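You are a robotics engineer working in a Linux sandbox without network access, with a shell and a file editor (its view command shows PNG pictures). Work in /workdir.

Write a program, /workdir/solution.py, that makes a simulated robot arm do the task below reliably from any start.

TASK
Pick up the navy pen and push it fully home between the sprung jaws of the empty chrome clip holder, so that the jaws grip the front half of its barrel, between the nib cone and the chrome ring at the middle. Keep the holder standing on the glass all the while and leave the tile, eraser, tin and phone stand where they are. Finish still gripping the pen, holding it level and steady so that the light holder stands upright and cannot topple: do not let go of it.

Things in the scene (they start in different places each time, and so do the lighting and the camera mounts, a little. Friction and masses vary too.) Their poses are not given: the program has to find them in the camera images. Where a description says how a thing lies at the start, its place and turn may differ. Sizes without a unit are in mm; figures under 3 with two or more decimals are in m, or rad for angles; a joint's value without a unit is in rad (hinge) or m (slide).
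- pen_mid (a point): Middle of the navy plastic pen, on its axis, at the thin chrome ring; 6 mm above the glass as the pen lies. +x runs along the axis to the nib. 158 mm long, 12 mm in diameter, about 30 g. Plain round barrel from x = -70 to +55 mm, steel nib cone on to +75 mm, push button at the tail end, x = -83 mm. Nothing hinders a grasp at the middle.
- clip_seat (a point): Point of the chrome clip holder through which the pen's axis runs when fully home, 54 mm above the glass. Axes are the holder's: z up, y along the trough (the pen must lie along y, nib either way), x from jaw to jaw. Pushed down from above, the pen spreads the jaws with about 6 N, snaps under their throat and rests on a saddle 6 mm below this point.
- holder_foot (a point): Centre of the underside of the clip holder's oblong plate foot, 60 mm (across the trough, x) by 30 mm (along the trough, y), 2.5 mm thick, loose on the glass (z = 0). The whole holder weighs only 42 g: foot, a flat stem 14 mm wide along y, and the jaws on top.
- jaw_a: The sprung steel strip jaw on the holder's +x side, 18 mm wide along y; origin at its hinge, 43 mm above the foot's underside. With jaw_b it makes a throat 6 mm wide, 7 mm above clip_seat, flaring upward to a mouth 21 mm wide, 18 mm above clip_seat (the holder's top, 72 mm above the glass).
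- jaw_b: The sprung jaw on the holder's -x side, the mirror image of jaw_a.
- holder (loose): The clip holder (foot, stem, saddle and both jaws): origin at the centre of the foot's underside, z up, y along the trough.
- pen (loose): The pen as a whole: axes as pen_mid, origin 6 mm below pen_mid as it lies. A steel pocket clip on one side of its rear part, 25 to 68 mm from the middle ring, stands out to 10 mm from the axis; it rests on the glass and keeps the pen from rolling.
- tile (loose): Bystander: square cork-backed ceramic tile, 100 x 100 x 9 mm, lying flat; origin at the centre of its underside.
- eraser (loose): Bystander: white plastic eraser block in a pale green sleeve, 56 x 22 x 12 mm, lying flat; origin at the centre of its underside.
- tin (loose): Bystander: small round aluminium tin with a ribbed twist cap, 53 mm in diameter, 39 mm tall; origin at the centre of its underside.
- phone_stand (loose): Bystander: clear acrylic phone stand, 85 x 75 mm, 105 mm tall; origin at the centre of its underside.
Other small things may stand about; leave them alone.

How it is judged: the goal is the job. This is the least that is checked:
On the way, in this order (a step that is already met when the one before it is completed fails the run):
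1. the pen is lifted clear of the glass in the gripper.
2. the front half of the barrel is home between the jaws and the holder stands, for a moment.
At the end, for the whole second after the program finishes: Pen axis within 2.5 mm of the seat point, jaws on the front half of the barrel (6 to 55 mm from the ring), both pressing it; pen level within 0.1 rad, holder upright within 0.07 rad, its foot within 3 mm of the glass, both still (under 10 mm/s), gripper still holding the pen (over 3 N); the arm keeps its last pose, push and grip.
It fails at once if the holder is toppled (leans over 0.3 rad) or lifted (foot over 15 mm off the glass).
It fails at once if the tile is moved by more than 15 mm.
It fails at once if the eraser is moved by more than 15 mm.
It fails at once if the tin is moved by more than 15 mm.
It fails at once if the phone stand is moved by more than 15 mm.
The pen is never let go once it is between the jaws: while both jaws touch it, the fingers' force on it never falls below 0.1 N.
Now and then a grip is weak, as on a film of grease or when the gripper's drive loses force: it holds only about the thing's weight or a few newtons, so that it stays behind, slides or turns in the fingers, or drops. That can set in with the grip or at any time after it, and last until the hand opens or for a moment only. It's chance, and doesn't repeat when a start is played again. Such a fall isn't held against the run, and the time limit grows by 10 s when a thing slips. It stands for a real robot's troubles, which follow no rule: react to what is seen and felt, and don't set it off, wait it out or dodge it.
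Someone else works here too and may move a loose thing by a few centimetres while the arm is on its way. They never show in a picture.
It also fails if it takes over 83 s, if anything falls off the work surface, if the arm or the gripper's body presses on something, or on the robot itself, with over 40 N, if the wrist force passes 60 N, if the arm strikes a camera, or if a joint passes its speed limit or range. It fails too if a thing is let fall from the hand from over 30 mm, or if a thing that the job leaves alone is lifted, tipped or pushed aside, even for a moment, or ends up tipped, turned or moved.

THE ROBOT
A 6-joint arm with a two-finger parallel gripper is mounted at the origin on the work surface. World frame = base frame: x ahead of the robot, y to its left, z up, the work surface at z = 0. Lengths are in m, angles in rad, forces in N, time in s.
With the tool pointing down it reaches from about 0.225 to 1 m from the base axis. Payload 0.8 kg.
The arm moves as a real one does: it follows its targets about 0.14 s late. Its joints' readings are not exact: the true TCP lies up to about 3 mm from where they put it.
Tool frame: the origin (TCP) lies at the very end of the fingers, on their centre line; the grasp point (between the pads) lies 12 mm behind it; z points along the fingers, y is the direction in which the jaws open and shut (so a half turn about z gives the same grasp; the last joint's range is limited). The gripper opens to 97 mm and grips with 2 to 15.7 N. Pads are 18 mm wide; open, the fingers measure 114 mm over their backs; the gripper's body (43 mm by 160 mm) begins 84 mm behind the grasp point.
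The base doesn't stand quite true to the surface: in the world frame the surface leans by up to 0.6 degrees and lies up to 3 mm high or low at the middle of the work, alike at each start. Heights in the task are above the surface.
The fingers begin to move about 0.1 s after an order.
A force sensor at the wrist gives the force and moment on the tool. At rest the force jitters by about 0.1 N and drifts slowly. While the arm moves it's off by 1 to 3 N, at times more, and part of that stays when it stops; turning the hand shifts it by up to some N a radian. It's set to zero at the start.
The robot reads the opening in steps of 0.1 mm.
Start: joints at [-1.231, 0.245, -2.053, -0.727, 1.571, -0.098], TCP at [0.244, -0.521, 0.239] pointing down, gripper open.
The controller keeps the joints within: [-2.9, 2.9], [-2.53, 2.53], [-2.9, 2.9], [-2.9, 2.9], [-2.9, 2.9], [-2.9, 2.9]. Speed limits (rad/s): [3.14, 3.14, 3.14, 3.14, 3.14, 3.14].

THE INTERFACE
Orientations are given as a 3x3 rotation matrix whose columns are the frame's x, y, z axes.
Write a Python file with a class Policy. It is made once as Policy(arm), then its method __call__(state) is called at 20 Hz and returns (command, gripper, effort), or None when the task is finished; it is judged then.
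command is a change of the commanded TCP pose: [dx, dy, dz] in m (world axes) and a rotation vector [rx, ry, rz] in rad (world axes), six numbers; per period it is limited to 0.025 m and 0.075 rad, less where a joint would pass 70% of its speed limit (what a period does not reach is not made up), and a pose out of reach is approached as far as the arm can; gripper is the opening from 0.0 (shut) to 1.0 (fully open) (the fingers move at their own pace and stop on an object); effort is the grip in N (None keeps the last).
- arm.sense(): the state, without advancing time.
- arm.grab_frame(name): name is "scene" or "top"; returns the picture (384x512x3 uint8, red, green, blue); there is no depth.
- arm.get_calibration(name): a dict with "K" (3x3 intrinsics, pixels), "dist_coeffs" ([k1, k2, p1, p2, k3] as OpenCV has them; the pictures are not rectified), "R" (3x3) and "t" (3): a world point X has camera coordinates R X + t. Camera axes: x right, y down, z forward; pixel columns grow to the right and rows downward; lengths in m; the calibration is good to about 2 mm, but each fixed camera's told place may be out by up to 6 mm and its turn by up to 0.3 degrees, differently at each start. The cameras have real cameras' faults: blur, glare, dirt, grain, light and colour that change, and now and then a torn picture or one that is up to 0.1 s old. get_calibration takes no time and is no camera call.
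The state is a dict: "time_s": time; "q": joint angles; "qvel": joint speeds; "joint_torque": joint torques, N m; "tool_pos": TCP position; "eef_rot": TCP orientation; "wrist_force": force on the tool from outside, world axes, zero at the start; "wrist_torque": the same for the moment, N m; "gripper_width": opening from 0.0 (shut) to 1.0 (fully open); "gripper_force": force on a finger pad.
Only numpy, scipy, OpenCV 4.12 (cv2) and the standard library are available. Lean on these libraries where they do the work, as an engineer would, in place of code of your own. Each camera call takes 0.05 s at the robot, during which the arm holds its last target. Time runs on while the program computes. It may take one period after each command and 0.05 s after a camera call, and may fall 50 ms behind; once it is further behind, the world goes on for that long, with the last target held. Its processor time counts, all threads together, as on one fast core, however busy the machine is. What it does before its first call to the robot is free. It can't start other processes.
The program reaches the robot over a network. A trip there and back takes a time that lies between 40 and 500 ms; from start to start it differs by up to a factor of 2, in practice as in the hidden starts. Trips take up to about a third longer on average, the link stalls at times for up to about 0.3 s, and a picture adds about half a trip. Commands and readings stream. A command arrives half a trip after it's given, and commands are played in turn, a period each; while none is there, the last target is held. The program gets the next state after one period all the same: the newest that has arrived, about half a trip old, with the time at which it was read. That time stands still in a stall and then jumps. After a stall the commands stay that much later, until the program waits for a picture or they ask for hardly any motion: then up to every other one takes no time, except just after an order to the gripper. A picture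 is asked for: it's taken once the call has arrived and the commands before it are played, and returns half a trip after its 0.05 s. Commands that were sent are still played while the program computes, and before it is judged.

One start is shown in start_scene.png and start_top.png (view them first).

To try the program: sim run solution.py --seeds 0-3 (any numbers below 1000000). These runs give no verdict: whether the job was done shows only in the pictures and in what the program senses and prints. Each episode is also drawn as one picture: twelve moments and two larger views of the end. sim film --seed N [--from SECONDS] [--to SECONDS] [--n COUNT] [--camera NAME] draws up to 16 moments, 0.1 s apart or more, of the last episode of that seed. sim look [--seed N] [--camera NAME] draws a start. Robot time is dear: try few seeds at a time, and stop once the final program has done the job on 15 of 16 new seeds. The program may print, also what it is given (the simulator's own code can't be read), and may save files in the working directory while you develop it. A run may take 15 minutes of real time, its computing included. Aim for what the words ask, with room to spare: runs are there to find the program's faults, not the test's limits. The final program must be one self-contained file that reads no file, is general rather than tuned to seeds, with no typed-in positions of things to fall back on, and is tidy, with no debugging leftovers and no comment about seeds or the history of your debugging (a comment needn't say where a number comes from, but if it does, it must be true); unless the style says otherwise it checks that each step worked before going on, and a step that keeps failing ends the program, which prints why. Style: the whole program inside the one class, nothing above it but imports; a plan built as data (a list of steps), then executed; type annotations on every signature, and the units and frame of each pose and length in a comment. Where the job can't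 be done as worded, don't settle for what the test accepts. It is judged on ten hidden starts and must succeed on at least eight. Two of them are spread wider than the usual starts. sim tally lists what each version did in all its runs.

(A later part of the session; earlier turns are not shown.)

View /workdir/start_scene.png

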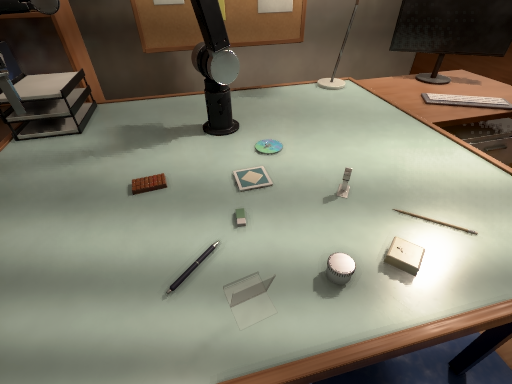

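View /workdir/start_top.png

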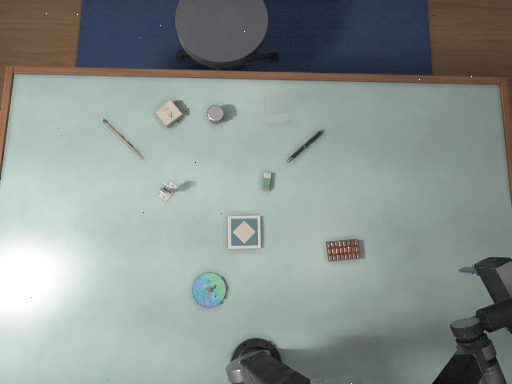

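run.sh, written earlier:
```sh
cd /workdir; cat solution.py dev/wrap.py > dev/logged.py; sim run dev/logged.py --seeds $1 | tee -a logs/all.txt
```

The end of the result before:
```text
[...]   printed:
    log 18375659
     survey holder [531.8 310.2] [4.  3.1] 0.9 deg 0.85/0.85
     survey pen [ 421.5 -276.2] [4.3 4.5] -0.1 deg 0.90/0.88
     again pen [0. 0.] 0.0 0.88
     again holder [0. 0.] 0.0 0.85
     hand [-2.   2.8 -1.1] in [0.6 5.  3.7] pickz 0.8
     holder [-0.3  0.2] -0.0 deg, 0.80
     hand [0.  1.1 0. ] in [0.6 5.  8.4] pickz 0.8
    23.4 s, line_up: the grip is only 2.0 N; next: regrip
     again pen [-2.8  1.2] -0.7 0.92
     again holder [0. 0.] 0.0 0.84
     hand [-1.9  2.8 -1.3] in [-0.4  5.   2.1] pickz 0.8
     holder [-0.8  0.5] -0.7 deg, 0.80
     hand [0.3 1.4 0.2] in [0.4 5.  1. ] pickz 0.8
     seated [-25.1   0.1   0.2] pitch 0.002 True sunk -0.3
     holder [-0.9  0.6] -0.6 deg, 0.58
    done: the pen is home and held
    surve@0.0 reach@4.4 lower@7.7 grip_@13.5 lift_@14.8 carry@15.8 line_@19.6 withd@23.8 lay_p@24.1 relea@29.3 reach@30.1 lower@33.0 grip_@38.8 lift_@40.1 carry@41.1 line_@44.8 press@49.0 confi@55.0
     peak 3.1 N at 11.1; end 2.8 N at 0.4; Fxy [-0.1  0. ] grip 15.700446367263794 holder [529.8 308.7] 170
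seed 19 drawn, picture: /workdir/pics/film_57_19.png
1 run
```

```bash
cd /workdir && cat solution.py | sed -n 1,480p
```

```bash
cd /workdir && cat solution.py | sed -n '481,$p'
```

```bash
cd /workdir && awk 'length>110{print FILENAME": "FNR}' solution.py; cat dev/run.sh; cat dev/wrap.py; sim tally; python3 -m pyflakes solution.py
```

```text
from __future__ import annotations

import itertools
from collections import Counter, deque
from typing import Any, Callable, Iterator, NamedTuple, Sequence

import cv2
import numpy as np
from scipy.optimize import minimize
from scipy.spatial.transform import Rotation


class Policy:
    """Picks up the navy pen and presses it home into the sprung clip holder.

    Lengths are in m, angles in rad, forces in N and times in s, unless marked otherwise.
    A pose is [x, y, z, yaw, pitch] in the world frame: the thing's x axis heads along yaw
    and rises by pitch. The hand's pose is that of the TCP, fingers down at pitch 0.
    A shape is an array (part, corner, xyz) of convex parts.

    Things are found by drawing their shapes and comparing the drawing with the pictures.
    Pen and hand are measured against the holder in the same pictures, so that the errors of
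    the cameras and of the arm cancel. The snap and the saddle are felt at the wrist.
    """

    PERIOD = 0.05               # s between commands
    CAMERAS = ("top", "scene")
    TRIES = 3                   # failures of one step that end the program

    FULL_OPENING = 0.097        # m between the pads
    PICK_OPENING = 0.042        # m between the pads on the way down to the pen
    GRIP = 15.7                 # N
    WRIST_RANGE = 2.6           # rad of the last joint that may be used

    PEN_RADIUS = 0.006          # m
    SEAT_HEIGHT = 0.054         # m from the glass up to the pen's axis when it is home
    GRASP_AT = 0.004            # m from the ring towards the nib
    SNAP_DEPTH = 0.0136         # m that a level pen sinks from meeting the jaws to the saddle
    LEVER = 0.026               # m along the pen, fingers to jaws: short, or the pen turns
    # How the pen sits when gripped: its ring ahead of and above the TCP (m), and its pitch (rad).
    IN_HAND = np.array([-GRASP_AT, 0.005, 0.0])

    WORK_AREA = np.array([[0.15, -0.6], [0.95, 0.6]])  # m, world (x, y): corners of what is searched
    TRAVEL_HEIGHT = 0.12        # m, world z of the TCP on the way to the pen: above every thing
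    LOOK_HEIGHT = 0.08          # m, world z of the TCP for the last look at the lying pen
    CARRY_HEIGHT = 0.15         # m, world z of the TCP: even a dangling pen clears the holder
    ALIGN_HEIGHT = 0.034        # m from the seat up to the pen's axis while they are lined up

    FOOT_PARTS = 5              # the holder's first parts, foot to stem, are drawn first
    STEPS = np.diag([0.003, 0.003, 0.003, 0.06, 0.05])  # first steps of a fit, per pose entry

    class Fault(Exception):
        """A step did not work; `remedy` names the plan that follows (None: give up)."""

        def __init__(self, reason: str, remedy: str | None) -> None:
            super().__init__(reason)
            self.remedy = remedy

    class Style(NamedTuple):
        """How a drawing is compared with a picture."""
        weights: tuple[float, float, float]  # of brightness, redness and blueness
        outlier: float                       # misfit beyond which a pixel counts for less

    class Sighting(NamedTuple):
        """A thing as one camera has it."""
        pose: np.ndarray  # world frame, by that camera's calibration
        score: float      # 0 to about 1: how like the thing it is
        weight: float     # 0 to 1: how clearly the picture shows it

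    CHROME = Style((0.3, 1.0, 0.5), 0.06)  # told from the glass by hue, which shadows keep
    DARK = Style((1.0, 2.0, 1.0), 0.2)

    class Camera:
        """A fixed camera, and what the bare glass looks like in it."""

        def __init__(self, calibration: dict[str, Any]) -> None:
            self.matrix = np.asarray(calibration["K"])
            self.radial = np.asarray(calibration["dist_coeffs"])[[4, 1, 0]]
            self.rotation = np.asarray(calibration["R"])
            self.told_eye = -self.rotation.T @ np.asarray(calibration["t"])  # m, world
            self.eye = self.told_eye       # m, world; shifted so that the cameras agree
            self.glass = np.empty(0)       # picture of the bare glass
            self.bare = np.empty(0)        # pixels that showed only glass in the survey
            self.contrast = np.empty(0)    # brightness, redness, blueness against the glass
            self.grain = np.zeros(3)       # their scatter from pixel to pixel

        def project(self, points: np.ndarray) -> np.ndarray:
            """Pixels (column, row) of points given in m, world frame."""
            local = (points - self.eye) @ self.rotation.T
            flat = local[..., :2] / local[..., 2:]
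            square = (flat * flat).sum(-1, keepdims=True)
            flat = flat * (1 + square * np.polyval(self.radial, square))
            return flat * np.diag(self.matrix)[:2] + self.matrix[:2, 2]

        def sample(self, image: np.ndarray, points: np.ndarray) -> np.ndarray:
            """The image's values at a grid of points (m, world frame)."""
            return cv2.remap(image, self.project(points).astype(np.float32), None, cv2.INTER_LINEAR)

        def outline(self, shape: np.ndarray, margin: int) -> np.ndarray:
            """Mask of the pixels within `margin` pixels of a shape (m, world frame)."""
            mask = np.zeros(self.bare.shape, np.uint8)
            for part in self.project(shape).round().astype(np.int32):
                cv2.fillConvexPoly(mask, cv2.convexHull(part), 1)
            disc = cv2.getStructuringElement(cv2.MORPH_ELLIPSE, (2 * margin + 1,) * 2)
            return cv2.dilate(mask, disc) > 0

        def compare(self, picture: np.ndarray) -> None:
            """Sets `contrast`, row by row so as to take out exposure and flicker."""
            ratio = (picture + 4) / (self.glass + 4)
            ratio /= np.median(ratio[:, ::3], axis=1, keepdims=True)
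            red, green, blue = cv2.split(ratio)
            self.contrast = np.dstack([(red + green + blue) / 3 - 1, red - green, blue - green])
            sparse = cv2.GaussianBlur(self.contrast, (3, 3), 0.5)[::6, ::3]
            self.grain = np.median(np.abs(np.diff(sparse, axis=1)), axis=(0, 1))

        def learn_glass(self, picture: np.ndarray) -> None:
            """Learns the bare glass from a picture with the arm out of the way."""
            median = cv2.medianBlur(picture.astype(np.uint8), 41).astype(np.float32)
            self.glass = cv2.GaussianBlur(median, (0, 0), 3)
            self.compare(picture)
            smooth = np.abs(cv2.GaussianBlur(self.contrast, (0, 0), 1))
            plain = (smooth[..., 0] < 0.15) & (smooth[..., 1] < 0.07)
            weight = cv2.erode(plain.astype(np.float32), np.ones((5, 5)))[..., None] + 0.01
            known = np.where(weight > 0.5, picture, self.glass) * weight
            self.glass = (cv2.GaussianBlur(known, (0, 0), 9)
                          / cv2.GaussianBlur(weight, (0, 0), 9)[..., None])
            self.compare(picture)
            green = self.glass[..., 1]
            self.bare = plain & (green > 0.55 * np.median(green)) & (self.glass[..., 0] < 1.2 * green)

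    class Patch:
        """The pixels about a shape, explained by drawing it with one free colour per part."""

        FINE = 4  # drawn pixels per picture pixel, each way

        def __init__(self, camera: Policy.Camera, style: Policy.Style, shape: np.ndarray,
                     margin: int, usable: np.ndarray | bool = True, flat: int = 0) -> None:
            """`margin` is in pixels; a drawing's first `flat` parts lie under all the others."""
            self.camera, self.style, self.flat = camera, style, flat
            mask = camera.outline(shape, margin) & usable
            left, top, width, height = cv2.boundingRect(mask.astype(np.uint8))
            self.corner, self.size = np.array([left, top]), (max(height, 1), max(width, 1))
            window = np.s_[top:top + self.size[0], left:left + self.size[1]]
            self.used = np.flatnonzero(mask[window])
            seen = cv2.GaussianBlur(camera.contrast[window], (3, 3), 0.5) * np.float32(style.weights)
            self.seen = seen.reshape(-1, 3)[self.used]
            rows, columns = (np.arange(n * self.FINE) // self.FINE for n in self.size)
            self.pixel = rows[:, None] * self.size[1] + columns
            self.colours = np.empty(0)  # per part, against the background, of the last drawing

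        def losses(self, misfit: np.ndarray) -> np.ndarray:
            return np.log1p((misfit * misfit).sum(1) / self.style.outlier ** 2)

        def cost(self, shape: np.ndarray) -> float:
            """Misfit between the picture and the drawing of a shape (m, world frame)."""
            count = len(shape) + 1
            corners = (self.camera.project(shape) - self.corner + 0.5) * self.FINE - 0.5
            corners = (corners * 16).round().astype(np.int32)
            depth = np.linalg.norm(shape.mean(1) - self.camera.eye, axis=1)
            depth[:self.flat] = 100 - np.arange(self.flat)
            labels = np.zeros(self.pixel.shape, np.uint8)
            for part in np.argsort(-depth):
                cv2.fillConvexPoly(labels, cv2.convexHull(corners[part]), int(part) + 1, shift=4)
            cover = np.bincount((self.pixel * count + labels).ravel(), minlength=np.prod(self.size) * count)
            cover = cover.astype(np.float32).reshape(*self.size, count) / self.FINE ** 2
            cover = cv2.GaussianBlur(cover, (5, 5), 0.7).reshape(-1, count)[self.used]
            cover[:, 0] = 1
            colours = np.linalg.solve(cover.T @ cover + 0.05 * np.eye(count), cover.T @ self.seen)
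            self.colours = colours[1:] / self.style.weights
            return float(self.losses(self.seen - cover @ colours).sum())

        def explained(self, shape: np.ndarray) -> float:
            """The share of the patch's contrast, grain aside, that the shape accounts for."""
            if len(self.seen) < 50:
                return 0.0
            blank = self.losses(self.seen - np.median(self.seen, 0))
            grain = len(blank) * self.losses(self.camera.grain[None] * self.style.weights)[0]
            total = float(blank.sum())
            return (total - self.cost(shape)) / (max(total - 0.7 * grain, 0.4 * total) + 5)

    # ---------------------------------------------------------------- plan and execution

    def __init__(self, arm: Any) -> None:
        cv2.setNumThreads(1)
        self.holder_parts = self.build_holder()
        self.pen_parts = self.build_pen()

        pick = [self.reach_pen, self.lower_fingers, self.grip_pen, self.lift_pen]
        place = [self.carry_to_holder, self.line_up, self.press_home, self.confirm_seated]
        self.plan = [self.survey, *pick, *place]
        self.remedies = {
            "search": [self.release, self.park, self.survey, *pick, *place],
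            "pick again": [self.release, *pick, *place],
            "regrip": [self.withdraw, self.lay_pen_down, self.release, *pick, *place],
            "place again": [self.withdraw, *place],
            "search holder": [self.withdraw, self.park, self.survey, *place],
        }

        self.arm = arm
        self.cameras = {name: self.Camera(arm.get_calibration(name)) for name in self.CAMERAS}
        self.state: dict[str, Any] = arm.sense()
        self.target = self.hand_pose()       # pose last ordered for the hand
        self.parked = self.target.copy()     # pose in which the arm hides nothing
        self.opening = self.FULL_OPENING     # m, as ordered
        self.holding = False
        self.shifts: dict[str, dict[str, np.ndarray]] = {}  # m, world: per thing, per camera
        self.pen = np.zeros(5)               # pose of the ring where the pen last lay
        self.holder = np.zeros(5)            # pose of the holder's foot
        self.floor = 0.0                     # m, world z down to which the fingers go to grip
        self.glass_z = 0.0                   # m, world z of the glass as the arm reads it
        self.picked_before = False
        self.pen_seen_from_top_only = False
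        self.pick_pose = np.zeros(5)         # pose of the hand when it closed
        self.nib_turn = 0.0                  # rad from the hand's yaw to the pen's: 0 or pi
        self.in_hand = self.IN_HAND.copy()   # how the pen sits, as last seen (m, m, rad)
        self.hand_error = np.zeros(3)        # m, world: the TCP as seen less the TCP as read
        self.rest_force = 0.0                # N upward, as the wrist reads with nothing touched
        self.home_z = 0.0                    # m, world z of the TCP with a level pen home, as felt
        self.sunk = 0.0                      # m by which the TCP went below that
        self.bedded = False                  # whether the saddle was felt under the pen
        self.commands = self.execute()

    def __call__(self, state: dict[str, Any]) -> tuple[np.ndarray, float, float] | None:
        self.state = state
        command = next(self.commands, None)
        return None if command is None else (command, self.opening / self.FULL_OPENING, self.GRIP)

    def execute(self) -> Iterator[np.ndarray]:
        """Runs the plan; a step that fails swaps what is left of it for a remedy."""
        steps, failures = deque(self.plan), Counter()
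        while steps:
            step = steps.popleft()
            try:
                for command in step():
                    yield command
                    if self.holding and self.width() < self.PEN_RADIUS:
                        self.holding = False
                        remedy = "pick again" if step == self.lift_pen else "search"
                        raise self.Fault("the pen is gone from the fingers", remedy)
            except self.Fault as fault:
                failures[step] += 1
                if fault.remedy is None or failures[step] >= self.TRIES:
                    print(f"giving up at {step.__name__}: {fault}")
                    return
                print(f"{self.state['time_s']:.1f} s, {step.__name__}: {fault}; next: {fault.remedy}")
                steps = deque(self.remedies[fault.remedy])
        print("done: the pen is home and held")

    # ---------------------------------------------------------------- steps

    def survey(self) -> Iterator[np.ndarray]:
        """Finds the holder, and the pen unless it is in the hand, over the whole work area."""
        yield from self.pause(0.05)
        for name, camera in self.cameras.items():
            camera.eye = camera.told_eye
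            camera.learn_glass(self.picture(name, 3))
        remedy = "search holder" if self.holding else "search"
        self.holder = self.find_anywhere("holder", remedy)
        if "scene" not in self.shifts["holder"]:
            raise self.Fault("the scene camera does not show the holder", remedy)
        if not self.holding:
            self.pen = self.find_anywhere("pen", remedy)
            self.pen_seen_from_top_only = "scene" not in self.shifts["pen"]

    def reach_pen(self) -> Iterator[np.ndarray]:
        """Brings the open hand over the pen, following it if it has been moved."""
        self.opening = self.PICK_OPENING
        for _ in range(self.TRIES):
            goal = self.grasp_pose()
            if np.linalg.norm(goal[:2] - self.target[:2]) > 0.02:
                yield from self.move(self.at_height(goal, self.TRAVEL_HEIGHT))
            yield from self.move(self.at_height(goal, self.LOOK_HEIGHT), speed=0.15)
            yield from self.settle()
            if self.pen_seen_from_top_only:  # the hand now hides it; a miss is caught by feel
                self.pen_seen_from_top_only = False
                return
            before, self.pen = self.pen, self.find_again("pen", self.pen, "search")
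            if np.linalg.norm(self.pen[:2] - before[:2]) < 0.02 and np.cos(self.pen[3] - before[3]) > 0.95:
                return
        raise self.Fault("the pen does not stay where it is seen", "search")

    def lower_fingers(self) -> Iterator[np.ndarray]:
        """Lowers the fingers about the pen to the glass, stopping short if they touch early."""
        goal = self.grasp_pose()
        along, across, _ = np.abs((self.holder[:3] - goal[:3]) @ self.axes(goal))
        if along < 0.022 and across < 0.042:
            raise self.Fault("the pen lies too close to the holder to be gripped", None)
        yield from self.move(self.at_height(goal, 0.016), speed=0.08)
        yield from self.settle()
        for _ in range(self.TRIES):
            yield from self.zero_force()
            if not (yield from self.until_pushed(2.0, self.creep(self.floor + 0.002, 0.005),
                                                 self.creep(self.floor, 0.003, linger=0.6))):
                self.pick_pose = self.at_height(goal, self.height())
                self.in_hand = self.IN_HAND.copy()
                if self.floor < 0.005:  # any higher, the pen lies on something
                    self.glass_z = self.height() + self.IN_HAND[1] - self.PEN_RADIUS
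                return
            contact = self.height()
            yield self.order(self.at_height(goal, contact + 0.007))
            yield from self.settle()
            if contact > (0.018 if self.picked_before else 0.008):  # a dropped pen may lie on something
                break
            self.floor = contact
        raise self.Fault("a finger came down on something", "pick again")

    def grip_pen(self) -> Iterator[np.ndarray]:
        """Shuts the fingers, gently at first so as not to flick the pen away."""
        while self.opening > 0:
            self.opening = max(0.0, self.opening - 0.003)
            yield np.zeros(6)
        yield from self.pause(0.3)
        yield from self.until_still("gripper_width", 0.003)
        if abs(self.width() - 2 * self.PEN_RADIUS) > 0.002:
            self.floor -= 0.002
            raise self.Fault(f"the fingers shut to {self.width() * 1000:.1f} mm", "pick again")
        self.check_grip("pick again")
        self.holding = self.picked_before = True

    def lift_pen(self) -> Iterator[np.ndarray]:
        yield from self.move(self.at_height(self.target, self.CARRY_HEIGHT), speed=0.15)
        self.check_grip("regrip")

    def carry_to_holder(self) -> Iterator[np.ndarray]:
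        """From high above the holder, checks where it now stands and how the pen is held."""
        yield from self.move(self.at_height(self.seat_pose(0.0), self.CARRY_HEIGHT))
        yield from self.settle()
        self.holder = self.find_again("holder", self.holder, "search holder")
        self.measure_hand(["scene"])
        if not self.pen_sits_well():  # a single frame may be torn
            self.in_hand = self.IN_HAND.copy()
            self.look("holder", ["scene"], 3)
            self.measure_hand(["scene"])
        self.check_held_pen()

    def line_up(self) -> Iterator[np.ndarray]:
        """Just above the jaws, measures pen and hand in both cameras and corrects the aim."""
        for _ in range(self.TRIES):
            goal = self.seat_pose(self.ALIGN_HEIGHT)
            if np.linalg.norm(goal[:2] - self.target[:2]) > 0.01:
                yield from self.move(self.at_height(goal, self.target[2]))
            yield from self.move(goal, speed=0.1)
            yield from self.settle()
            self.look("holder", self.CAMERAS, 3)
            if not self.holder_in_place():
                raise self.Fault("the holder is not where it was", "place again")
            self.measure_hand(self.CAMERAS)
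            self.check_held_pen()
            if np.linalg.norm(self.seat_pose(self.ALIGN_HEIGHT)[:3] - goal[:3]) < 0.009:
                return
        raise self.Fault("the pen does not line up with the jaws", "place again")

    def press_home(self) -> Iterator[np.ndarray]:
        """Presses until the force has risen at the throat, fallen, and risen on the saddle."""
        seat_z = self.seat_pose(0.0)[2]  # m, world z of the TCP with the pen home
        yield from self.move(self.seat_pose(0.022), speed=0.025)
        yield from self.pause(0.6)
        yield from self.zero_force()
        forces, peak = deque([0.0] * 3, maxlen=3), 0.0
        self.home_z, self.bedded = seat_z, False
        for command in self.creep(seat_z - 0.003, 0.006, linger=0.4):
            yield command
            forces.append(self.push())
            force, above = np.mean(forces), self.height() - seat_z
            peak = max(peak, force)
            if peak < 1.5 and force < 1.0:
                self.home_z = self.height() - self.SNAP_DEPTH
            if above > 0.010:
                self.check_grip("regrip")
            if peak < 1.2 and above < 0.007:
                raise self.Fault("the pen gives way or misses the jaws", "regrip")
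            if force > 12:
                break
            if peak > 1.5 and force < 0.6 * peak:
                yield from self.bed_down(0.004)
                return
        self.sunk = self.home_z - self.height()

    def confirm_seated(self) -> Iterator[np.ndarray]:
        """Checks that the pen is in, and levels it if it has turned in the fingers.

        A pen in the jaws would take the holder up with it, so the hand is withdrawn only
        when neither the feel nor the pictures say that it is in. The pictures show a gross
        turn; a slight one shows in how far the hand sank before the holder bore the pen.
        """
        yield from self.settle()
        self.look("holder", self.CAMERAS, 3)
        pitch = self.measure_pen(self.CAMERAS, refine=False)[4]
        above = self.height() - self.home_z + self.LEVER * np.tan(pitch)  # m, pen's axis over the seat
        self.bedded = self.bedded and pitch < 0.2
        if not self.bedded and not (above < 0.009 and self.holder_in_place(0.007)):
            raise self.Fault("the pen did not go into the jaws", "regrip")
        for attempt in range(self.TRIES + 1):
            if self.bedded or attempt:
                if abs(self.sunk) < 0.001:
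                    break
                edge = self.LEVER - np.copysign(0.009, self.sunk)  # m to the saddle's edge that bears
                pitch = self.sunk / edge
            if attempt == self.TRIES:
                raise self.Fault("the pen does not stay level", None)
            print(f"levelling the pen by {pitch:.2f} rad")
            yield from self.level_pen(pitch)
        if self.state["gripper_force"] < 3.0:
            raise self.Fault("the pen is home but the grip is too weak", None)

    def withdraw(self) -> Iterator[np.ndarray]:
        """Rises straight up, slowly until clear of the jaws."""
        if self.target[2] < 0.08:
            yield from self.move(self.at_height(self.target, 0.08), speed=0.04)
        yield from self.move(self.at_height(self.target, self.CARRY_HEIGHT))

    def lay_pen_down(self) -> Iterator[np.ndarray]:
        """Puts the pen back where it was picked up; a tilted pen levels out on the glass."""
        drop_z = self.pick_pose[2] + 0.004  # m, world z of the TCP when the hand opens
        yield from self.move(self.at_height(self.pick_pose, self.CARRY_HEIGHT))
        yield from self.move(self.at_height(self.pick_pose, drop_z + 0.06), speed=0.15)
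        yield from self.zero_force()
        yield from self.until_pushed(8.0, self.creep(drop_z, 0.04, linger=0.5))

    def release(self) -> Iterator[np.ndarray]:
        """Opens the hand and takes it up clear of whatever lies on the glass."""
        self.holding, self.opening = False, self.PICK_OPENING
        self.floor = min(self.floor, 0.002)
        yield from self.pause(0.5)
        yield from self.move(self.at_height(self.target, max(self.target[2], self.LOOK_HEIGHT)))

    def park(self) -> Iterator[np.ndarray]:
        yield from self.move(self.at_height(self.target, max(self.target[2], self.CARRY_HEIGHT)))
        yield from self.move(self.parked)
        yield from self.settle()

    # ---------------------------------------------------------------- checks and goals

    def width(self) -> float:
        """The opening between the pads, m."""
        return self.state["gripper_width"] * self.FULL_OPENING

    def height(self) -> float:
        """World z of the TCP as read, m."""
        return float(self.state["tool_pos"][2])

    def push(self) -> float:
        """The upward force on the hand since it was last zeroed, N."""
        return float(self.state["wrist_force"][2] - self.rest_force)

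    def check_grip(self, remedy: str) -> None:
        if self.state["gripper_force"] < 0.6 * self.GRIP:
            raise self.Fault(f"the grip is only {self.state['gripper_force']:.1f} N", remedy)

    def pen_sits_well(self) -> bool:
        slide, _, pitch = self.in_hand - self.IN_HAND
        return abs(slide) < 0.018 and abs(pitch) < 0.1

    def check_held_pen(self) -> None:
        if not self.pen_sits_well():
            slide, _, pitch = self.in_hand - self.IN_HAND
            raise self.Fault(f"the pen sits {slide * 1000:.0f} mm off, {pitch:.2f} rad aslant", "regrip")
        self.check_grip("regrip")

    def true_tilt(self) -> float:
        """The pen's pitch in the fingers, rad; none if that is within a fit's scatter."""
        return float(self.in_hand[2]) if abs(self.in_hand[2]) > 0.05 else 0.0

    @staticmethod
    def differs(one: np.ndarray, other: np.ndarray) -> bool:
        """Whether two poses of a thing differ by more than a fit's scatter."""
        return bool(np.linalg.norm(one[:2] - other[:2]) > 0.002 or abs(np.sin(one[3] - other[3])) > 0.1)

    def hand_pose(self) -> np.ndarray:
        """The hand's pose as the arm reads it, with the yaw that the last joint really has."""
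        x_axis, q = self.state["eef_rot"][:, 0], self.state["q"]
        yaw = self.nearest(np.arctan2(x_axis[1], x_axis[0]), q[0] - q[5])
        return np.r_[self.state["tool_pos"], yaw, np.arcsin(x_axis[2])]

    def yaw_at(self, point: np.ndarray, yaw: float) -> tuple[float, bool]:
        """The hand's yaw unwound for a point (m, world), and whether the wrist can take it."""
        bearing = np.arctan2(point[1], point[0])
        yaw = self.nearest(yaw, bearing)
        return yaw, abs(yaw - bearing) < self.WRIST_RANGE
```

```text
    def trough_heading(self) -> float:
        """The way along the trough (rad, world) in which the scene camera sees the jaws
        in front of the fingers, if the nib points that way."""
        towards = self.cameras["scene"].told_eye - self.holder[:3]
        return self.nearest(self.holder[3] + np.pi / 2, np.arctan2(towards[1], towards[0]), np.pi)

    def grasp_pose(self) -> np.ndarray:
        """The hand's pose for gripping the lying pen; also settles `nib_turn`."""
        point = self.pen[:3] + self.GRASP_AT * self.axes(self.pen)[:, 0]
        choices = []
        for turn in (0.0, np.pi):
            yaw, can_pick = self.yaw_at(point, self.pen[3] - turn)
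            later, can_place = self.yaw_at(self.holder, self.trough_heading() - turn)
            travel = abs(yaw - self.target[3]) + abs(later - yaw)
            choices.append((not can_pick, not can_place, travel, yaw, turn))
        yaw, self.nib_turn = min(choices)[3:]
        return np.r_[point, yaw, 0.0]

    def seat_pose(self, above: float) -> np.ndarray:
        """The hand's pose that holds the pen level along the trough, `above` m over the seat."""
        seat = self.holder[:3] + [0, 0, self.SEAT_HEIGHT + above]
        yaw, possible = self.yaw_at(seat, self.trough_heading() - self.nib_turn)
        if not possible:
            yaw, _ = self.yaw_at(seat, yaw + np.pi)
        lever = max(self.LEVER, self.in_hand[0] + 0.02)  # m: the jaws keep well off the ring
        pen_axes = self.axes(np.r_[seat, yaw + self.nib_turn, 0.0])
        point = seat - pen_axes @ [lever, 0.0, self.in_hand[1]] - self.hand_error
        return np.r_[point, yaw, -self.true_tilt() * np.cos(self.nib_turn)]

    # ---------------------------------------------------------------- motion

    def order(self, pose: np.ndarray) -> np.ndarray:
        """The command that takes the ordered pose of the hand to `pose`."""
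        turn = Rotation.from_matrix(self.axes(pose) @ self.axes(self.target).T).as_rotvec()
        command, self.target = np.r_[pose[:3] - self.target[:3], turn], pose
        return command

    def move(self, goal: np.ndarray, speed: float = 0.28) -> Iterator[np.ndarray]:
        """Moves the hand smoothly and straight to a pose, at a mean `speed` in m/s."""
        start, change = self.target, goal - self.target
        swing = np.arctan2(goal[1], goal[0]) - np.arctan2(start[1], start[0])  # rad, of the base
        seconds = max(np.linalg.norm(change[:3]) / speed, abs(change[3]) / 0.9,
                      abs(change[3] - swing) / 1.2, abs(change[4]) / 0.1, 0.25)
        for share in np.linspace(0, 1, int(seconds / self.PERIOD) + 2)[1:]:
            yield self.order(start + change * share ** 2 * (3 - 2 * share))

    def creep(self, floor: float, speed: float, linger: float = 0.0) -> Iterator[np.ndarray]:
        """Goes down to world z `floor` at `speed` m/s, never far ahead of the arm, then lingers."""
        for _ in range(int((2 * (self.target[2] - floor) / speed + 1) / self.PERIOD)):
            if self.target[2] <= floor:
                break
            lagging = self.height() - self.target[2] > 0.0015 + 0.55 * speed
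            z = self.target[2] if lagging else max(self.target[2] - speed * self.PERIOD, floor)
            yield self.order(self.at_height(self.target, z))
        yield from self.pause(linger)

    def until_pushed(self, force: float, *motions: Iterator[np.ndarray]) -> Iterator[np.ndarray]:
        """Plays the motions until the hand is pushed up with `force` N; returns whether it was."""
        forces = deque([0.0] * 2, maxlen=2)
        for command in itertools.chain(*motions):
            yield command
            forces.append(self.push())
            if np.mean(forces) > force:
                return True
        return False

    def pause(self, seconds: float) -> Iterator[np.ndarray]:
        for _ in range(round(seconds / self.PERIOD)):
            yield np.zeros(6)

    def until_still(self, reading: str, spread: float) -> Iterator[np.ndarray]:
        """Waits, 2 s at most, until a reading stays within `spread` over four fresh states."""
        track, latest = deque(maxlen=4), -1.0
        for command in self.pause(2.0):
            yield command
            if self.state["time_s"] > latest + 0.02:
                latest = self.state["time_s"]
                track.append(self.state[reading])
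                if len(track) == track.maxlen and np.max(np.ptp(track, axis=0)) < spread:
                    return

    def settle(self) -> Iterator[np.ndarray]:
        """Waits until the arm is at rest, and makes up what the controller left out."""
        for _ in range(self.TRIES):
            yield from self.pause(0.45)
            yield from self.until_still("q", 0.0012)
            goal, reached = self.target, self.hand_pose()
            if np.linalg.norm(goal[:3] - reached[:3]) < 0.006 and abs(goal[3] - reached[3]) < 0.02:
                return
            self.target = reached
            yield from self.move(goal, speed=0.1)
        raise self.Fault("the arm does not reach its target", None)

    def zero_force(self) -> Iterator[np.ndarray]:
        """Takes the wrist's mean upward reading over a short rest as no force."""
        forces = []
        for command in self.pause(0.2):
            yield command
            forces.append(self.state["wrist_force"][2])
        self.rest_force = float(np.mean(forces))

    def bed_down(self, further: float) -> Iterator[np.ndarray]:
        """Lowers the pen home and gently up to `further` m more, until the holder bears it."""
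        yield from self.creep(self.home_z, 0.012)
        lowest = np.inf
        for command in self.pause(0.4):
            yield command
            lowest = min(lowest, self.push())
        bears = yield from self.until_pushed(0.8, self.creep(self.home_z - further, 0.0015, linger=0.6))
        self.bedded = bears and lowest < 0.4  # the force fell away behind the throat and came back
        self.sunk = self.home_z - self.height()
        if bears:
            yield self.order(self.at_height(self.target, self.height() - 0.0006))

    def level_pen(self, pitch: float) -> Iterator[np.ndarray]:
        """Unloads the pen, turns the hand against the pen's `pitch` (rad) and beds it again."""
        yield from self.move(self.at_height(self.target, max(self.home_z, self.height()) + 0.003))
        yield from self.settle()
        yield from self.move(self.target - [0, 0, 0, 0, pitch * np.cos(self.nib_turn)])
        yield from self.settle()
        yield from self.bed_down(0.0015)
        yield from self.settle()

    # ---------------------------------------------------------------- geometry

    @staticmethod
    def axes(pose: np.ndarray) -> np.ndarray:
        """A pose's x, y and z axes as columns, world frame."""
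        cos, sin = np.cos(pose[3:]), np.sin(pose[3:])
        return np.array([[cos[0] * cos[1], -sin[0], -cos[0] * sin[1]],
                         [sin[0] * cos[1], cos[0], -sin[0] * sin[1]],
                         [sin[1], 0.0, cos[1]]])

    @staticmethod
    def nearest(angle: float, to: float, period: float = 2 * np.pi) -> float:
        """The equivalent of `angle`, by whole periods, that lies nearest `to`."""
        return angle + period * round((to - angle) / period)

    @staticmethod
    def at_height(pose: np.ndarray, z: float) -> np.ndarray:
        return np.r_[pose[:2], z, pose[3:]]

    def posed(self, parts: np.ndarray, pose: np.ndarray) -> np.ndarray:
        """A shape in the world frame (m), from its parts in their own frame (m)."""
        return parts @ self.axes(pose).T + pose[:3]

    @staticmethod
    def box(x: Sequence[float], y: Sequence[float], z: Sequence[float]) -> np.ndarray:
        """A box (m) from its bounds (mm), with as many corners as any other part."""
        return np.tile(list(itertools.product(x, y, z)), (2, 1)) / 1000

    def build_holder(self) -> np.ndarray:
        """Foot, its top, two screw holes, stem, saddle and jaws; holder's frame, from mm."""
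        parts = [self.box((-30, 30), (-15, 15), (0, 2.5)), self.box((-30, 30), (-15, 15), (2.5, 2.5)),
                 self.box((20.5, 24.5), (-2, 2), (2.5, 2.5)), self.box((-24.5, -20.5), (-2, 2), (2.5, 2.5)),
                 self.box((-1.5, 1.5), (-7, 7), (2.5, 41)), self.box((-5.5, 5.5), (-9, 9), (41, 47))]
        bends = [(4, 43), (7.5, 54), (4, 62), (11, 72)]  # mm, (x, z) along a jaw
        for side, strip in itertools.product((1, -1), zip(bends, bends[1:])):
            parts.append(np.vstack([self.box((side * x - 0.3, side * x + 0.3), (-9, 9), (z, z))[:8]
                                    for x, z in strip]))
        return np.array(parts)

    def build_pen(self) -> np.ndarray:
        """Button, barrel in pieces about the ring, cone and clip; pen's frame, from mm."""
        pieces = [((-83, 3), (-73, 3.5)), ((-73, 6), (-12, 6)), ((-12, 6), (-1, 6)), ((-1, 6), (1, 6)),
                  ((1, 6), (12, 6)), ((12, 6), (55, 6)), ((55, 5.5), (75, 1.5))]  # mm, (x, radius)
        turns = np.arange(8) * np.pi / 4
        body = np.array([[(x, radius * np.cos(turn), radius * np.sin(turn))
                          for x, radius in piece for turn in turns] for piece in pieces]) / 1000
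        return np.vstack([body, [self.box((-68, -25), (6.5, 9), (-6, -2.5))]])

    def hand_parts(self) -> np.ndarray:
        """Fingers, pads, slides and, last, the body; from mm in the hand's frame, z up."""
        gap, parts = self.width() * 500, []  # mm from the centre line to a pad
        for side in (1, -1):
            pad, back, slide = (side * (gap + y) for y in (2.5, 8.5, 27))
            parts += [self.box((-9, 9), (side * gap, pad), z) for z in ((0, 20), (20, 46))]
            parts += [self.box((-9.5, 9.5), (pad, back), z) for z in ((0, 20), (20, 89))]
            parts.append(self.box((-19, 19), (pad, slide), (89, 102)))
        return np.array([*parts, self.box((-21, 21), (-78, 78), (102, 174))])

    def arm_shape(self) -> np.ndarray:
        """Hand and wrist as the cameras have them, world frame (m), from mm above the TCP."""
        hand = self.hand_pose() + np.r_[self.hand_error, 0, 0]
        wrist = np.array([self.box((-30, 30), (-28, 28), (174, 290)),
                          self.box((-150, 0), (-28, 28), (215, 275)),
                          self.box((-215, -135), (-115, 35), (205, 290))])
        return np.vstack([self.posed(self.hand_parts(), hand),
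                          self.posed(wrist, np.r_[hand[:3], self.state["q"][0], 0])])

    def held_pen_pose(self, in_hand: np.ndarray) -> np.ndarray:
        """The pen's pose as the cameras would have it, for a given seat in the fingers."""
        hand = self.hand_pose()
        pose = np.r_[hand[:3] + self.hand_error + [0, 0, in_hand[1]], hand[3] + self.nib_turn,
                     hand[4] * np.cos(self.nib_turn) + in_hand[2]]
        pose[:3] += in_hand[0] * self.axes(pose)[:, 0]
        return pose

    # ---------------------------------------------------------------- vision

    def picture(self, name: str, count: int) -> np.ndarray:
        """The median of an odd number of frames, which outvotes a torn one."""
        frames = np.sort([self.arm.grab_frame(name) for _ in range(count)], axis=0)
        self.state = self.arm.sense()
        return frames[count // 2].astype(np.float32)

    def look(self, thing: str, names: Sequence[str], count: int) -> None:
        """Takes new pictures, with the cameras shifted to agree about the given thing."""
        for name in names:
            camera = self.cameras[name]
            camera.eye = camera.told_eye + self.shifts[thing].get(name, 0.0)
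            camera.compare(self.picture(name, count))

    @staticmethod
    def descend(cost: Callable[[np.ndarray], float], start: np.ndarray, steps: np.ndarray) -> np.ndarray:
        """The least-cost vector near `start`, searched along the rows of `steps`."""
        def along(amounts: np.ndarray) -> float:
            return cost(start + amounts @ steps)

        count = len(steps)
        simplex = np.vstack([np.zeros(count), np.eye(count)]) - 1 / (count + 1)
        options = {"initial_simplex": simplex, "xatol": 0.05, "fatol": np.inf, "maxfev": 45 * count}
        return start + minimize(along, np.zeros(count), method="Nelder-Mead", options=options).x @ steps

    def fit(self, patch: Policy.Patch, parts: np.ndarray, start: np.ndarray, steps: np.ndarray) -> np.ndarray:
        """The pose near `start` in which the parts best explain a patch."""
        def cost(pose: np.ndarray) -> float:
            stray = np.linalg.norm(pose[:3] - start[:3]) / 0.005
            return patch.cost(self.posed(parts, pose)) + stray ** 4

        return self.descend(cost, start, steps)

    def candidates(self, thing: str, names: Sequence[str], low: np.ndarray,
                   high: np.ndarray) -> Iterator[dict[str, np.ndarray]]:
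        """Rough poses per camera, best first, of likely oblongs between two corners (m, world)."""
        cell, border = 0.004, 0.014  # m
        # Length, width and height of the oblong (m), yaws tried, and contrast that counts as full.
        length, width, z, turns, full = {"holder": (0.06, 0.03, 0.0, 12, 0.3),
                                         "pen": (0.14, 0.013, self.PEN_RADIUS, 30, 1.0)}[thing]
        x, y = np.meshgrid(np.arange(low[0], high[0], cell), np.arange(low[1], high[1], cell))
        grid = np.dstack([x, y, np.full_like(x, z)])
        reach = int((length / 2 + border) / cell) + 2
        u, v = np.meshgrid(*[np.arange(-reach, reach + 1, dtype=np.float32) * cell] * 2)
        yaws = np.arange(turns) * np.pi / turns
        scores = {}
        for name in names:
            camera = self.cameras[name]
            light, red, blue = cv2.split(camera.sample(camera.contrast, grid))
            signal = np.clip(red if thing == "holder" else -light - np.maximum(red - blue, 0), -0.02, full)
            layers = []
            for yaw in yaws:
                outside = np.maximum(abs(u * np.cos(yaw) + v * np.sin(yaw)) - length / 2,
                                     abs(v * np.cos(yaw) - u * np.sin(yaw)) - width / 2)
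                window = np.float32(outside < border)
                oblong = np.float32(np.clip(0.5 - outside / cell, 0, 1))
                area = window.sum()
                template = (oblong - oblong.sum() / area) * window
                spread = cv2.filter2D(signal ** 2, -1, window) - cv2.filter2D(signal, -1, window) ** 2 / area
                layers.append(cv2.filter2D(signal, -1, template / np.linalg.norm(template))
                              / np.sqrt(np.maximum(spread, 0) + area * (0.05 * full) ** 2))
            scores[name] = np.array(layers)
        slack = np.ones((5, 5))  # cells by which the cameras may disagree
        total = sum(np.array([cv2.dilate(layer, slack) for layer in score]) for score in scores.values())
        for _ in range(4 ** len(names)):
            turn, row, column = np.unravel_index(total.argmax(), total.shape)
            distance = np.hypot(x - x[row, column], y - y[row, column])
            best = {name: np.where(distance < 3 * cell, scores[name][turn], -1).argmax() for name in names}
            yield {name: np.array([x.flat[at], y.flat[at], z, yaws[turn], 0]) for name, at in best.items()}
            total[:, distance < length / 2] = -1

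    def fit_holder(self, camera: Policy.Camera, pose: np.ndarray,
                   usable: np.ndarray | bool) -> Policy.Sighting:
        """Refines a rough pose of the standing holder."""
        for margin, scale in ((6, 1.0), (4, 0.4)):
            shape = self.posed(self.holder_parts, pose)
            patch = self.Patch(camera, self.CHROME, shape, margin, usable, flat=self.FOOT_PARTS)
            pose = self.fit(patch, self.holder_parts, pose, scale * self.STEPS[[0, 1, 3]])
        score = patch.explained(self.posed(self.holder_parts, pose))
        redness = patch.colours[1, 1]  # of the foot's top
        return self.Sighting(pose, score if redness > 0.01 else 0.0, min(redness / 0.1, 1.0) ** 2)

    def fit_lying_pen(self, camera: Policy.Camera, pose: np.ndarray,
                      usable: np.ndarray | bool) -> Policy.Sighting:
        """Refines a rough pose of the lying pen; the off-centre ring tells nib from tail."""
        shadows = [self.box((-76, 66), (0, y), (-6, -6)) for y in (17, -17, 11, -11)]
        parts = np.vstack([shadows, self.pen_parts])
        patch = self.Patch(camera, self.DARK, self.posed(parts, pose), 4, usable, flat=len(shadows))
        pose = self.fit(patch, parts, pose, self.STEPS[[0, 1, 3]] * [1, 1, 1, 0.5, 1])

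        axis = self.axes(pose)[:, 0]
        side = np.cross(axis, camera.eye - pose[:3])
        side /= np.linalg.norm(side)
        turns = np.linspace(-0.7, 0.7, 7)[:, None, None]
        skin = self.PEN_RADIUS * (np.cos(turns) * np.cross(side, axis) + np.sin(turns) * side)
        points = pose[:3] + skin + np.arange(-120, 121)[:, None] / 1000 * axis
        light, red, blue = camera.sample(camera.contrast, points).mean(0).T  # one per mm along the pen
        darkness = -np.median(light[70:170])
        profile = light / max(darkness, 0.1)
        slides = np.arange(-25, 26)  # mm, places of the ring that are tried

        def mean(first: int, last: int) -> np.ndarray:
            """Mean brightness between two distances (mm) from the ring, per way and place."""
            reach = np.array([1, -1])[:, None, None] * np.arange(first, last + 1)
            return profile[120 + slides[:, None] + reach].mean(2)

        ring = mean(-1, 1) - np.maximum(mean(-9, -5), mean(5, 9))
        cone = np.minimum(mean(57, 64), -0.7) - mean(45, 52)
        button = np.minimum(mean(-82, -75), -0.7) - mean(-70, -63)
        match = 2 * np.clip(ring, -0.05, 0.15) + 0.2 * ring + np.clip([cone, button], 0, 0.35).sum(0)
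        way, slide = np.unravel_index(match.argmax(), match.shape)
        pose = pose + np.r_[slides[slide] / 1000 * axis, way * np.pi, 0]
        navy = darkness - max(np.median((red - blue)[70:170]), 0)
        return self.Sighting(pose, float(np.clip(navy / 0.5, 0, 1) * np.clip(match.max(), 0, 1)), 1.0)

    def sight(self, thing: str, names: Sequence[str], low: np.ndarray, high: np.ndarray,
              usable: np.ndarray | bool = True) -> dict[str, Policy.Sighting]:
        """The best of the candidates for a thing between two corners (m, world frame)."""
        fit, parts = {"holder": (self.fit_holder, self.holder_parts),
                      "pen": (self.fit_lying_pen, self.pen_parts)}[thing]

        def judge(camera: Policy.Camera, rough: np.ndarray) -> Policy.Sighting:
            pose, score, weight = fit(camera, rough, usable)
            covered = camera.outline(self.posed(parts, pose), 0)
            in_view = np.count_nonzero(covered & usable) / max(np.count_nonzero(covered), 1)
            return self.Sighting(pose, score * min(in_view / 0.75, 1.0) ** 2, weight)

        fitted = []
        for rough in self.candidates(thing, names, low, high):
            fitted.append({name: judge(self.cameras[name], pose) for name, pose in rough.items()})
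            if min(seen.score for seen in fitted[-1].values()) > 0.65:
                break
        return fitted[int(np.argmax([sum(seen.score for seen in views.values()) for views in fitted]))]

    def find_anywhere(self, thing: str, remedy: str) -> np.ndarray:
        """A thing's pose as the mean of the cameras' views; notes how each camera differs."""
        views = self.sight(thing, self.CAMERAS, *self.WORK_AREA)
        best = views[max((seen.score, name) for name, seen in views.items())[1]]
        if best.score < 0.55:
            raise self.Fault(f"the {thing} is not to be seen", remedy)
        period, least = (np.pi, 0.15) if thing == "holder" else (2 * np.pi, 0.5)
        yaws = {name: self.nearest(seen.pose[3], best.pose[3], period) for name, seen in views.items()}
        good = [name for name in views if views[name].score > least and abs(yaws[name] - best.pose[3]) < 0.2]
        place = np.mean([views[name].pose[:3] for name in good], axis=0)
        self.shifts[thing] = {name: place - views[name].pose[:3] for name in good}
        yaw = np.average([yaws[name] for name in good], weights=[views[name].weight for name in good])
        return np.r_[place, yaw, 0.0]

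    def find_again(self, thing: str, former: np.ndarray, remedy: str) -> np.ndarray:
        """A thing's pose from the scene camera; one frame will do if it has not moved."""
        camera = self.cameras["scene"]
        reach = 0.09 if thing == "holder" else 0.14  # m searched about the former place
        for count in (1, 3):
            self.look(thing, ["scene"], count)
            usable = ~camera.outline(self.arm_shape(), 5)
            if thing == "holder":
                usable &= self.backdrop(camera)
            seen = self.sight(thing, ["scene"], former[:2] - reach, former[:2] + reach, usable)["scene"]
            if seen.score > 0.4 and not self.differs(seen.pose, former):
                return former
        if seen.score < 0.4:
            raise self.Fault(f"the {thing} is no longer to be seen", remedy)
        return seen.pose

    def holder_in_place(self, distance: float = 0.004) -> bool:
        """Whether the scene camera sees the holder, past pen and hand, within `distance` m
        of where it is thought to be."""
        camera = self.cameras["scene"]
        front = np.vstack([self.arm_shape(), self.posed(self.pen_parts, self.held_pen_pose(self.in_hand))])
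        seen = self.fit_holder(camera, self.holder, self.backdrop(camera) & ~camera.outline(front, 3))
        return seen.score > 0.3 and np.linalg.norm(seen.pose[:2] - self.holder[:2]) < distance

    def backdrop(self, camera: Policy.Camera) -> np.ndarray:
        """Mask of the pixels in which only glass or the holder lies behind the hand."""
        return camera.bare | camera.outline(self.posed(self.holder_parts, self.holder), 2)

    def trusted(self, names: Sequence[str]) -> dict[str, Policy.Camera]:
        """Those of the named cameras that can measure against the holder."""
        return {name: self.cameras[name] for name in names if name in self.shifts["holder"]}

    def measure_hand(self, names: Sequence[str]) -> None:
        """Updates `hand_error` and `in_hand` from the latest pictures."""
        hand, parts = self.hand_pose(), self.hand_parts()
        holder = self.posed(self.holder_parts, self.holder)
        low_parts = np.minimum(parts, [1, 1, 0.11])  # m: seen aslant, the body's top misleads
        self.hand_error[2] = -self.glass_z

        def cost(pose: np.ndarray) -> float:
            doubt = ((pose[2] - hand[2] + self.glass_z) / 0.001) ** 2
            return sum(patch.cost(self.posed(parts, pose)) for patch in patches) + 2 * doubt

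        for margin, steps in ((9, 2 * self.STEPS[:2]), (4, 0.5 * self.STEPS[:3])):
            pose = hand + np.r_[self.hand_error, 0, 0]
            others = np.vstack([holder, self.posed(self.pen_parts, self.held_pen_pose(self.in_hand)),
                                self.arm_shape()[len(parts):]])
            patches = [self.Patch(camera, self.DARK, self.posed(parts if name == "top" else low_parts, pose),
                                  margin, camera.bare & ~camera.outline(others, 2))
                       for name, camera in self.trusted(names).items()]
            self.hand_error = (self.descend(cost, pose, steps) - hand)[:3]
        pen = self.measure_pen(names)
        grip = hand[:3] + self.hand_error + [0, 0, self.in_hand[1]]  # m, world: between the pads
        ahead, across, above = (pen[:3] - grip) @ self.axes(pen)
        self.hand_error += 0.5 * self.axes(pen) @ [0.0, across, above]
        self.in_hand = np.array([ahead, self.in_hand[1], pen[4] - hand[4] * np.cos(self.nib_turn)])

    def measure_pen(self, names: Sequence[str], refine: bool = True) -> np.ndarray:
        """The pose of the pen in the fingers, from the latest pictures; unless refined,
        only its turn about the pads is sought."""
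        holder, arm = self.posed(self.holder_parts, self.holder), self.arm_shape()
        expected = self.held_pen_pose(self.in_hand)
        body = len(self.hand_parts()) - 1  # index in `arm`: fingers before it, wrist after it
        fixed, hiding = np.vstack([holder, arm[:body + 1]]), {"top": arm, "scene": arm[body:]}

        def patches(shape: np.ndarray, margin: int) -> list[Policy.Patch]:
            return [self.Patch(camera, self.DARK, shape, margin,
                               self.backdrop(camera) & ~camera.outline(hiding[name], 2), self.FOOT_PARTS)
                    for name, camera in self.trusted(names).items()]

        def cost(pose: np.ndarray) -> float:
            shape = np.vstack([fixed, self.posed(self.pen_parts, pose)])
            off = (pose - expected)[2:] / [0.0015, 0.02, 0.02]  # by the usual height, yaw and pitch errors
            return sum(patch.cost(shape) for patch in views) + 2 * np.log1p(off ** 2).sum()

        tilts = np.r_[-1.5:-0.55:0.15, -0.5:0.51:0.05, 0.6:1.55:0.15]
        guesses = [self.held_pen_pose(np.r_[self.in_hand[:2], tilt]) for tilt in tilts]
        views = patches(np.vstack([self.posed(self.pen_parts, guess) for guess in guesses]), 5)
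        pose = min(guesses, key=cost)
        if not refine:
            return pose
        steps = np.c_[self.axes(pose).T * [[0.005], [0.002], [0.002]], np.zeros((3, 2))]
        steps = np.vstack([steps, 0.3 * self.STEPS[3], self.STEPS[4]])
        for margin, scale in ((7, 1.0), (4, 0.4)):
            views = patches(self.posed(self.pen_parts, pose), margin)
            pose = self.descend(cost, pose, scale * steps)
        return pose
```

```text
cd /workdir; cat solution.py dev/wrap.py > dev/logged.py; sim run dev/logged.py --seeds $1 | tee -a logs/all.txt

import pickle as _pk, time as _t, copy as _c
_Base=Policy
_KEYS=('state','target','holding','shifts','pen','holder','pick_pose','nib_turn','in_hand','hand_error','bedded','opening')
def _f(v,k=1e3): return np.array2string(np.asarray(v)*k,precision=1,suppress_small=True)
class Policy(_Base):
    def __init__(s,arm):
        s.L=[];s.pics=[];s.tag='';s.ev=[]
        for n in('survey','reach_pen','lower_fingers','grip_pen','lift_pen','carry_to_holder','line_up','press_home','confirm_seated','withdraw','lay_pen_down','release','park'):
            def mk(n,f):
                def g():
                    s.tag=n;s.ev.append('%s@%.1f'%(n[:5],s.arm.sense()['time_s']));yield from f()
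                g.__name__=n;return g
            setattr(s,n,mk(n,getattr(s,n)))
        super().__init__(arm);s.id='%d'%(_t.time()*1000%1e8);print('log',s.id)
    def picture(s,n,k):
        p=super().picture(n,k)
        s.pics.append((s.tag,n,p.astype(np.uint8),_c.deepcopy({k:getattr(s,k) for k in _KEYS})));return p
    def find_again(s,th,near,r):
        p=super().find_again(th,near,r);print(' again',th,_f((p-near)[:2]),'%.1f'%((p-near)[3]*57.3),'%.2f'%s.sc);return p
    def holder_in_place(s,*a):
        ok=super().holder_in_place(*a);r=s.lastfit;print(' holder',_f((r.pose-s.holder)[:2]@s.axes(s.holder)[:2,:2]),'%.1f deg, %.2f'%((r.pose-s.holder)[3]*57.3,r.score));return ok
    def fit_holder(s,*a):
        s.lastfit=s.dbg_h=super().fit_holder(*a);return s.lastfit
    def sight(s,th,names,*a):
        v=super().sight(th,names,*a);s.sc=v['scene'].score
        if len(names)>1: print(' survey',th,_f(v['top'].pose[:2]),_f((v['top'].pose-v['scene'].pose)[:2]),'%.1f deg'%((v['top'].pose-v['scene'].pose)[3]*57.3),'%.2f/%.2f'%(v['top'].score,s.sc))
        return v
    def level_pen(s,p):
        yield from super().level_pen(p);print(' after levelling',s.bedded,'sunk %.1f'%(s.sunk*1e3));s.look('holder',s.CAMERAS,3);s.measure_pen(s.CAMERAS)
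    def measure_hand(s,n):
        super().measure_hand(n);print(' hand',_f(s.hand_error),'in',_f(s.in_hand),'pickz %.1f'%(s.pick_pose[2]*1e3))
    def measure_pen(s,n,**k):
        p=super().measure_pen(n,**k)
        if s.tag=='confirm_seated': print(' seated',_f((p[:3]-s.holder[:3]-[0,0,.054])@s.axes(p)),'pitch %.3f'%p[4],s.bedded,'sunk %.1f'%(s.sunk*1e3));s.holder_in_place()
        return p
    def __call__(s,st):
        r=super().__call__(st);s.L.append((s.tag,s.target.copy(),st))
        if r is None or (st['time_s']>79 and not getattr(s,'late',0)):
            s.late=1
            print(' '.join(s.ev))
            pr=[(x[2]['tool_pos'][2],x[2]['wrist_force'][2]-s.rest_force) for x in s.L if x[0]=='press_home'] if hasattr(s,'rest_force') else []
            if pr:
                pr=np.array(pr);z0=s.seat_pose(0)[2];k=pr[:,0]>z0+.006
                print(' peak %.1f N at %.1f; end %.1f N at %.1f; Fxy'%(pr[k,1].max(),(pr[k][pr[k,1].argmax(),0]-z0)*1e3,st['wrist_force'][2]-s.rest_force,(st['tool_pos'][2]-z0)*1e3),_f(st['wrist_force'][:2]-[x for x in s.L if x[0]=='press_home'][25][2]['wrist_force'][:2],1),'grip',st['gripper_force'],'holder',_f(s.holder[:2]),'%.0f'%(s.holder[3]*57.3))
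            _pk.dump(dict(log=s.L,pics=s.pics,cal={n:s.arm.get_calibration(n) for n in s.cameras}),open('/workdir/logs/r%s.pk'%s.id,'wb'))
        return r
versions 1-4: 26 runs
version 5, dev/logged.py: 3 runs, on seeds 1-3; peak wrist force 1 N, highest fall 0 mm, largest shift of a thing to be left alone 0 mm
version 6, dev/logged.py: 11 runs, on seeds 1-11; peak wrist force 9 N, highest fall 8 mm, largest shift of a thing to be left alone 0 mm
version 7, dev/inj_drop.py: 1 runs, on seeds 5; peak wrist force 5 N, highest fall 104 mm, largest shift of a thing to be left alone 0 mm
version 8, dev/inj_grease.py: 1 runs, on seeds 4; peak wrist force 4 N, highest fall 1 mm, largest shift of a thing to be left alone 0 mm
version 9, dev/inj_holder.py: 1 runs, on seeds 8; peak wrist force 4 N, highest fall 0 mm, largest shift of a thing to be left alone 0 mm
version 10, dev/inj_late.py: 1 runs, on seeds 6; peak wrist force 5 N, highest fall 1 mm, largest shift of a thing to be left alone 0 mm
version 11, dev/inj_blip.py: 1 runs, on seeds 7; peak wrist force 5 N, highest fall 1 mm, largest shift of a thing to be left alone 0 mm
version 12, dev/logged.py: 8 runs, on seeds 12-19; peak wrist force 7 N, highest fall 0 mm, largest shift of a thing to be left alone 0 mm
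version 13, dev/logged.py: 1 runs, on seeds 13; peak wrist force 5 N, highest fall 0 mm, largest shift of a thing to be left alone 0 mm
version 14, dev/inj_short.py: 1 runs, on seeds 14; peak wrist force 3 N, highest fall 0 mm, largest shift of a thing to be left alone 0 mm
version 15, dev/inj_after.py: 1 runs, on seeds 15; peak wrist force 3 N, highest fall 0 mm, largest shift of a thing to be left alone 0 mm
version 16, dev/inj_grease.py: 1 runs, on seeds 19; peak wrist force 5 N, highest fall 1 mm, largest shift of a thing to be left alone 0 mm
The program as it stands hasn't run.
```

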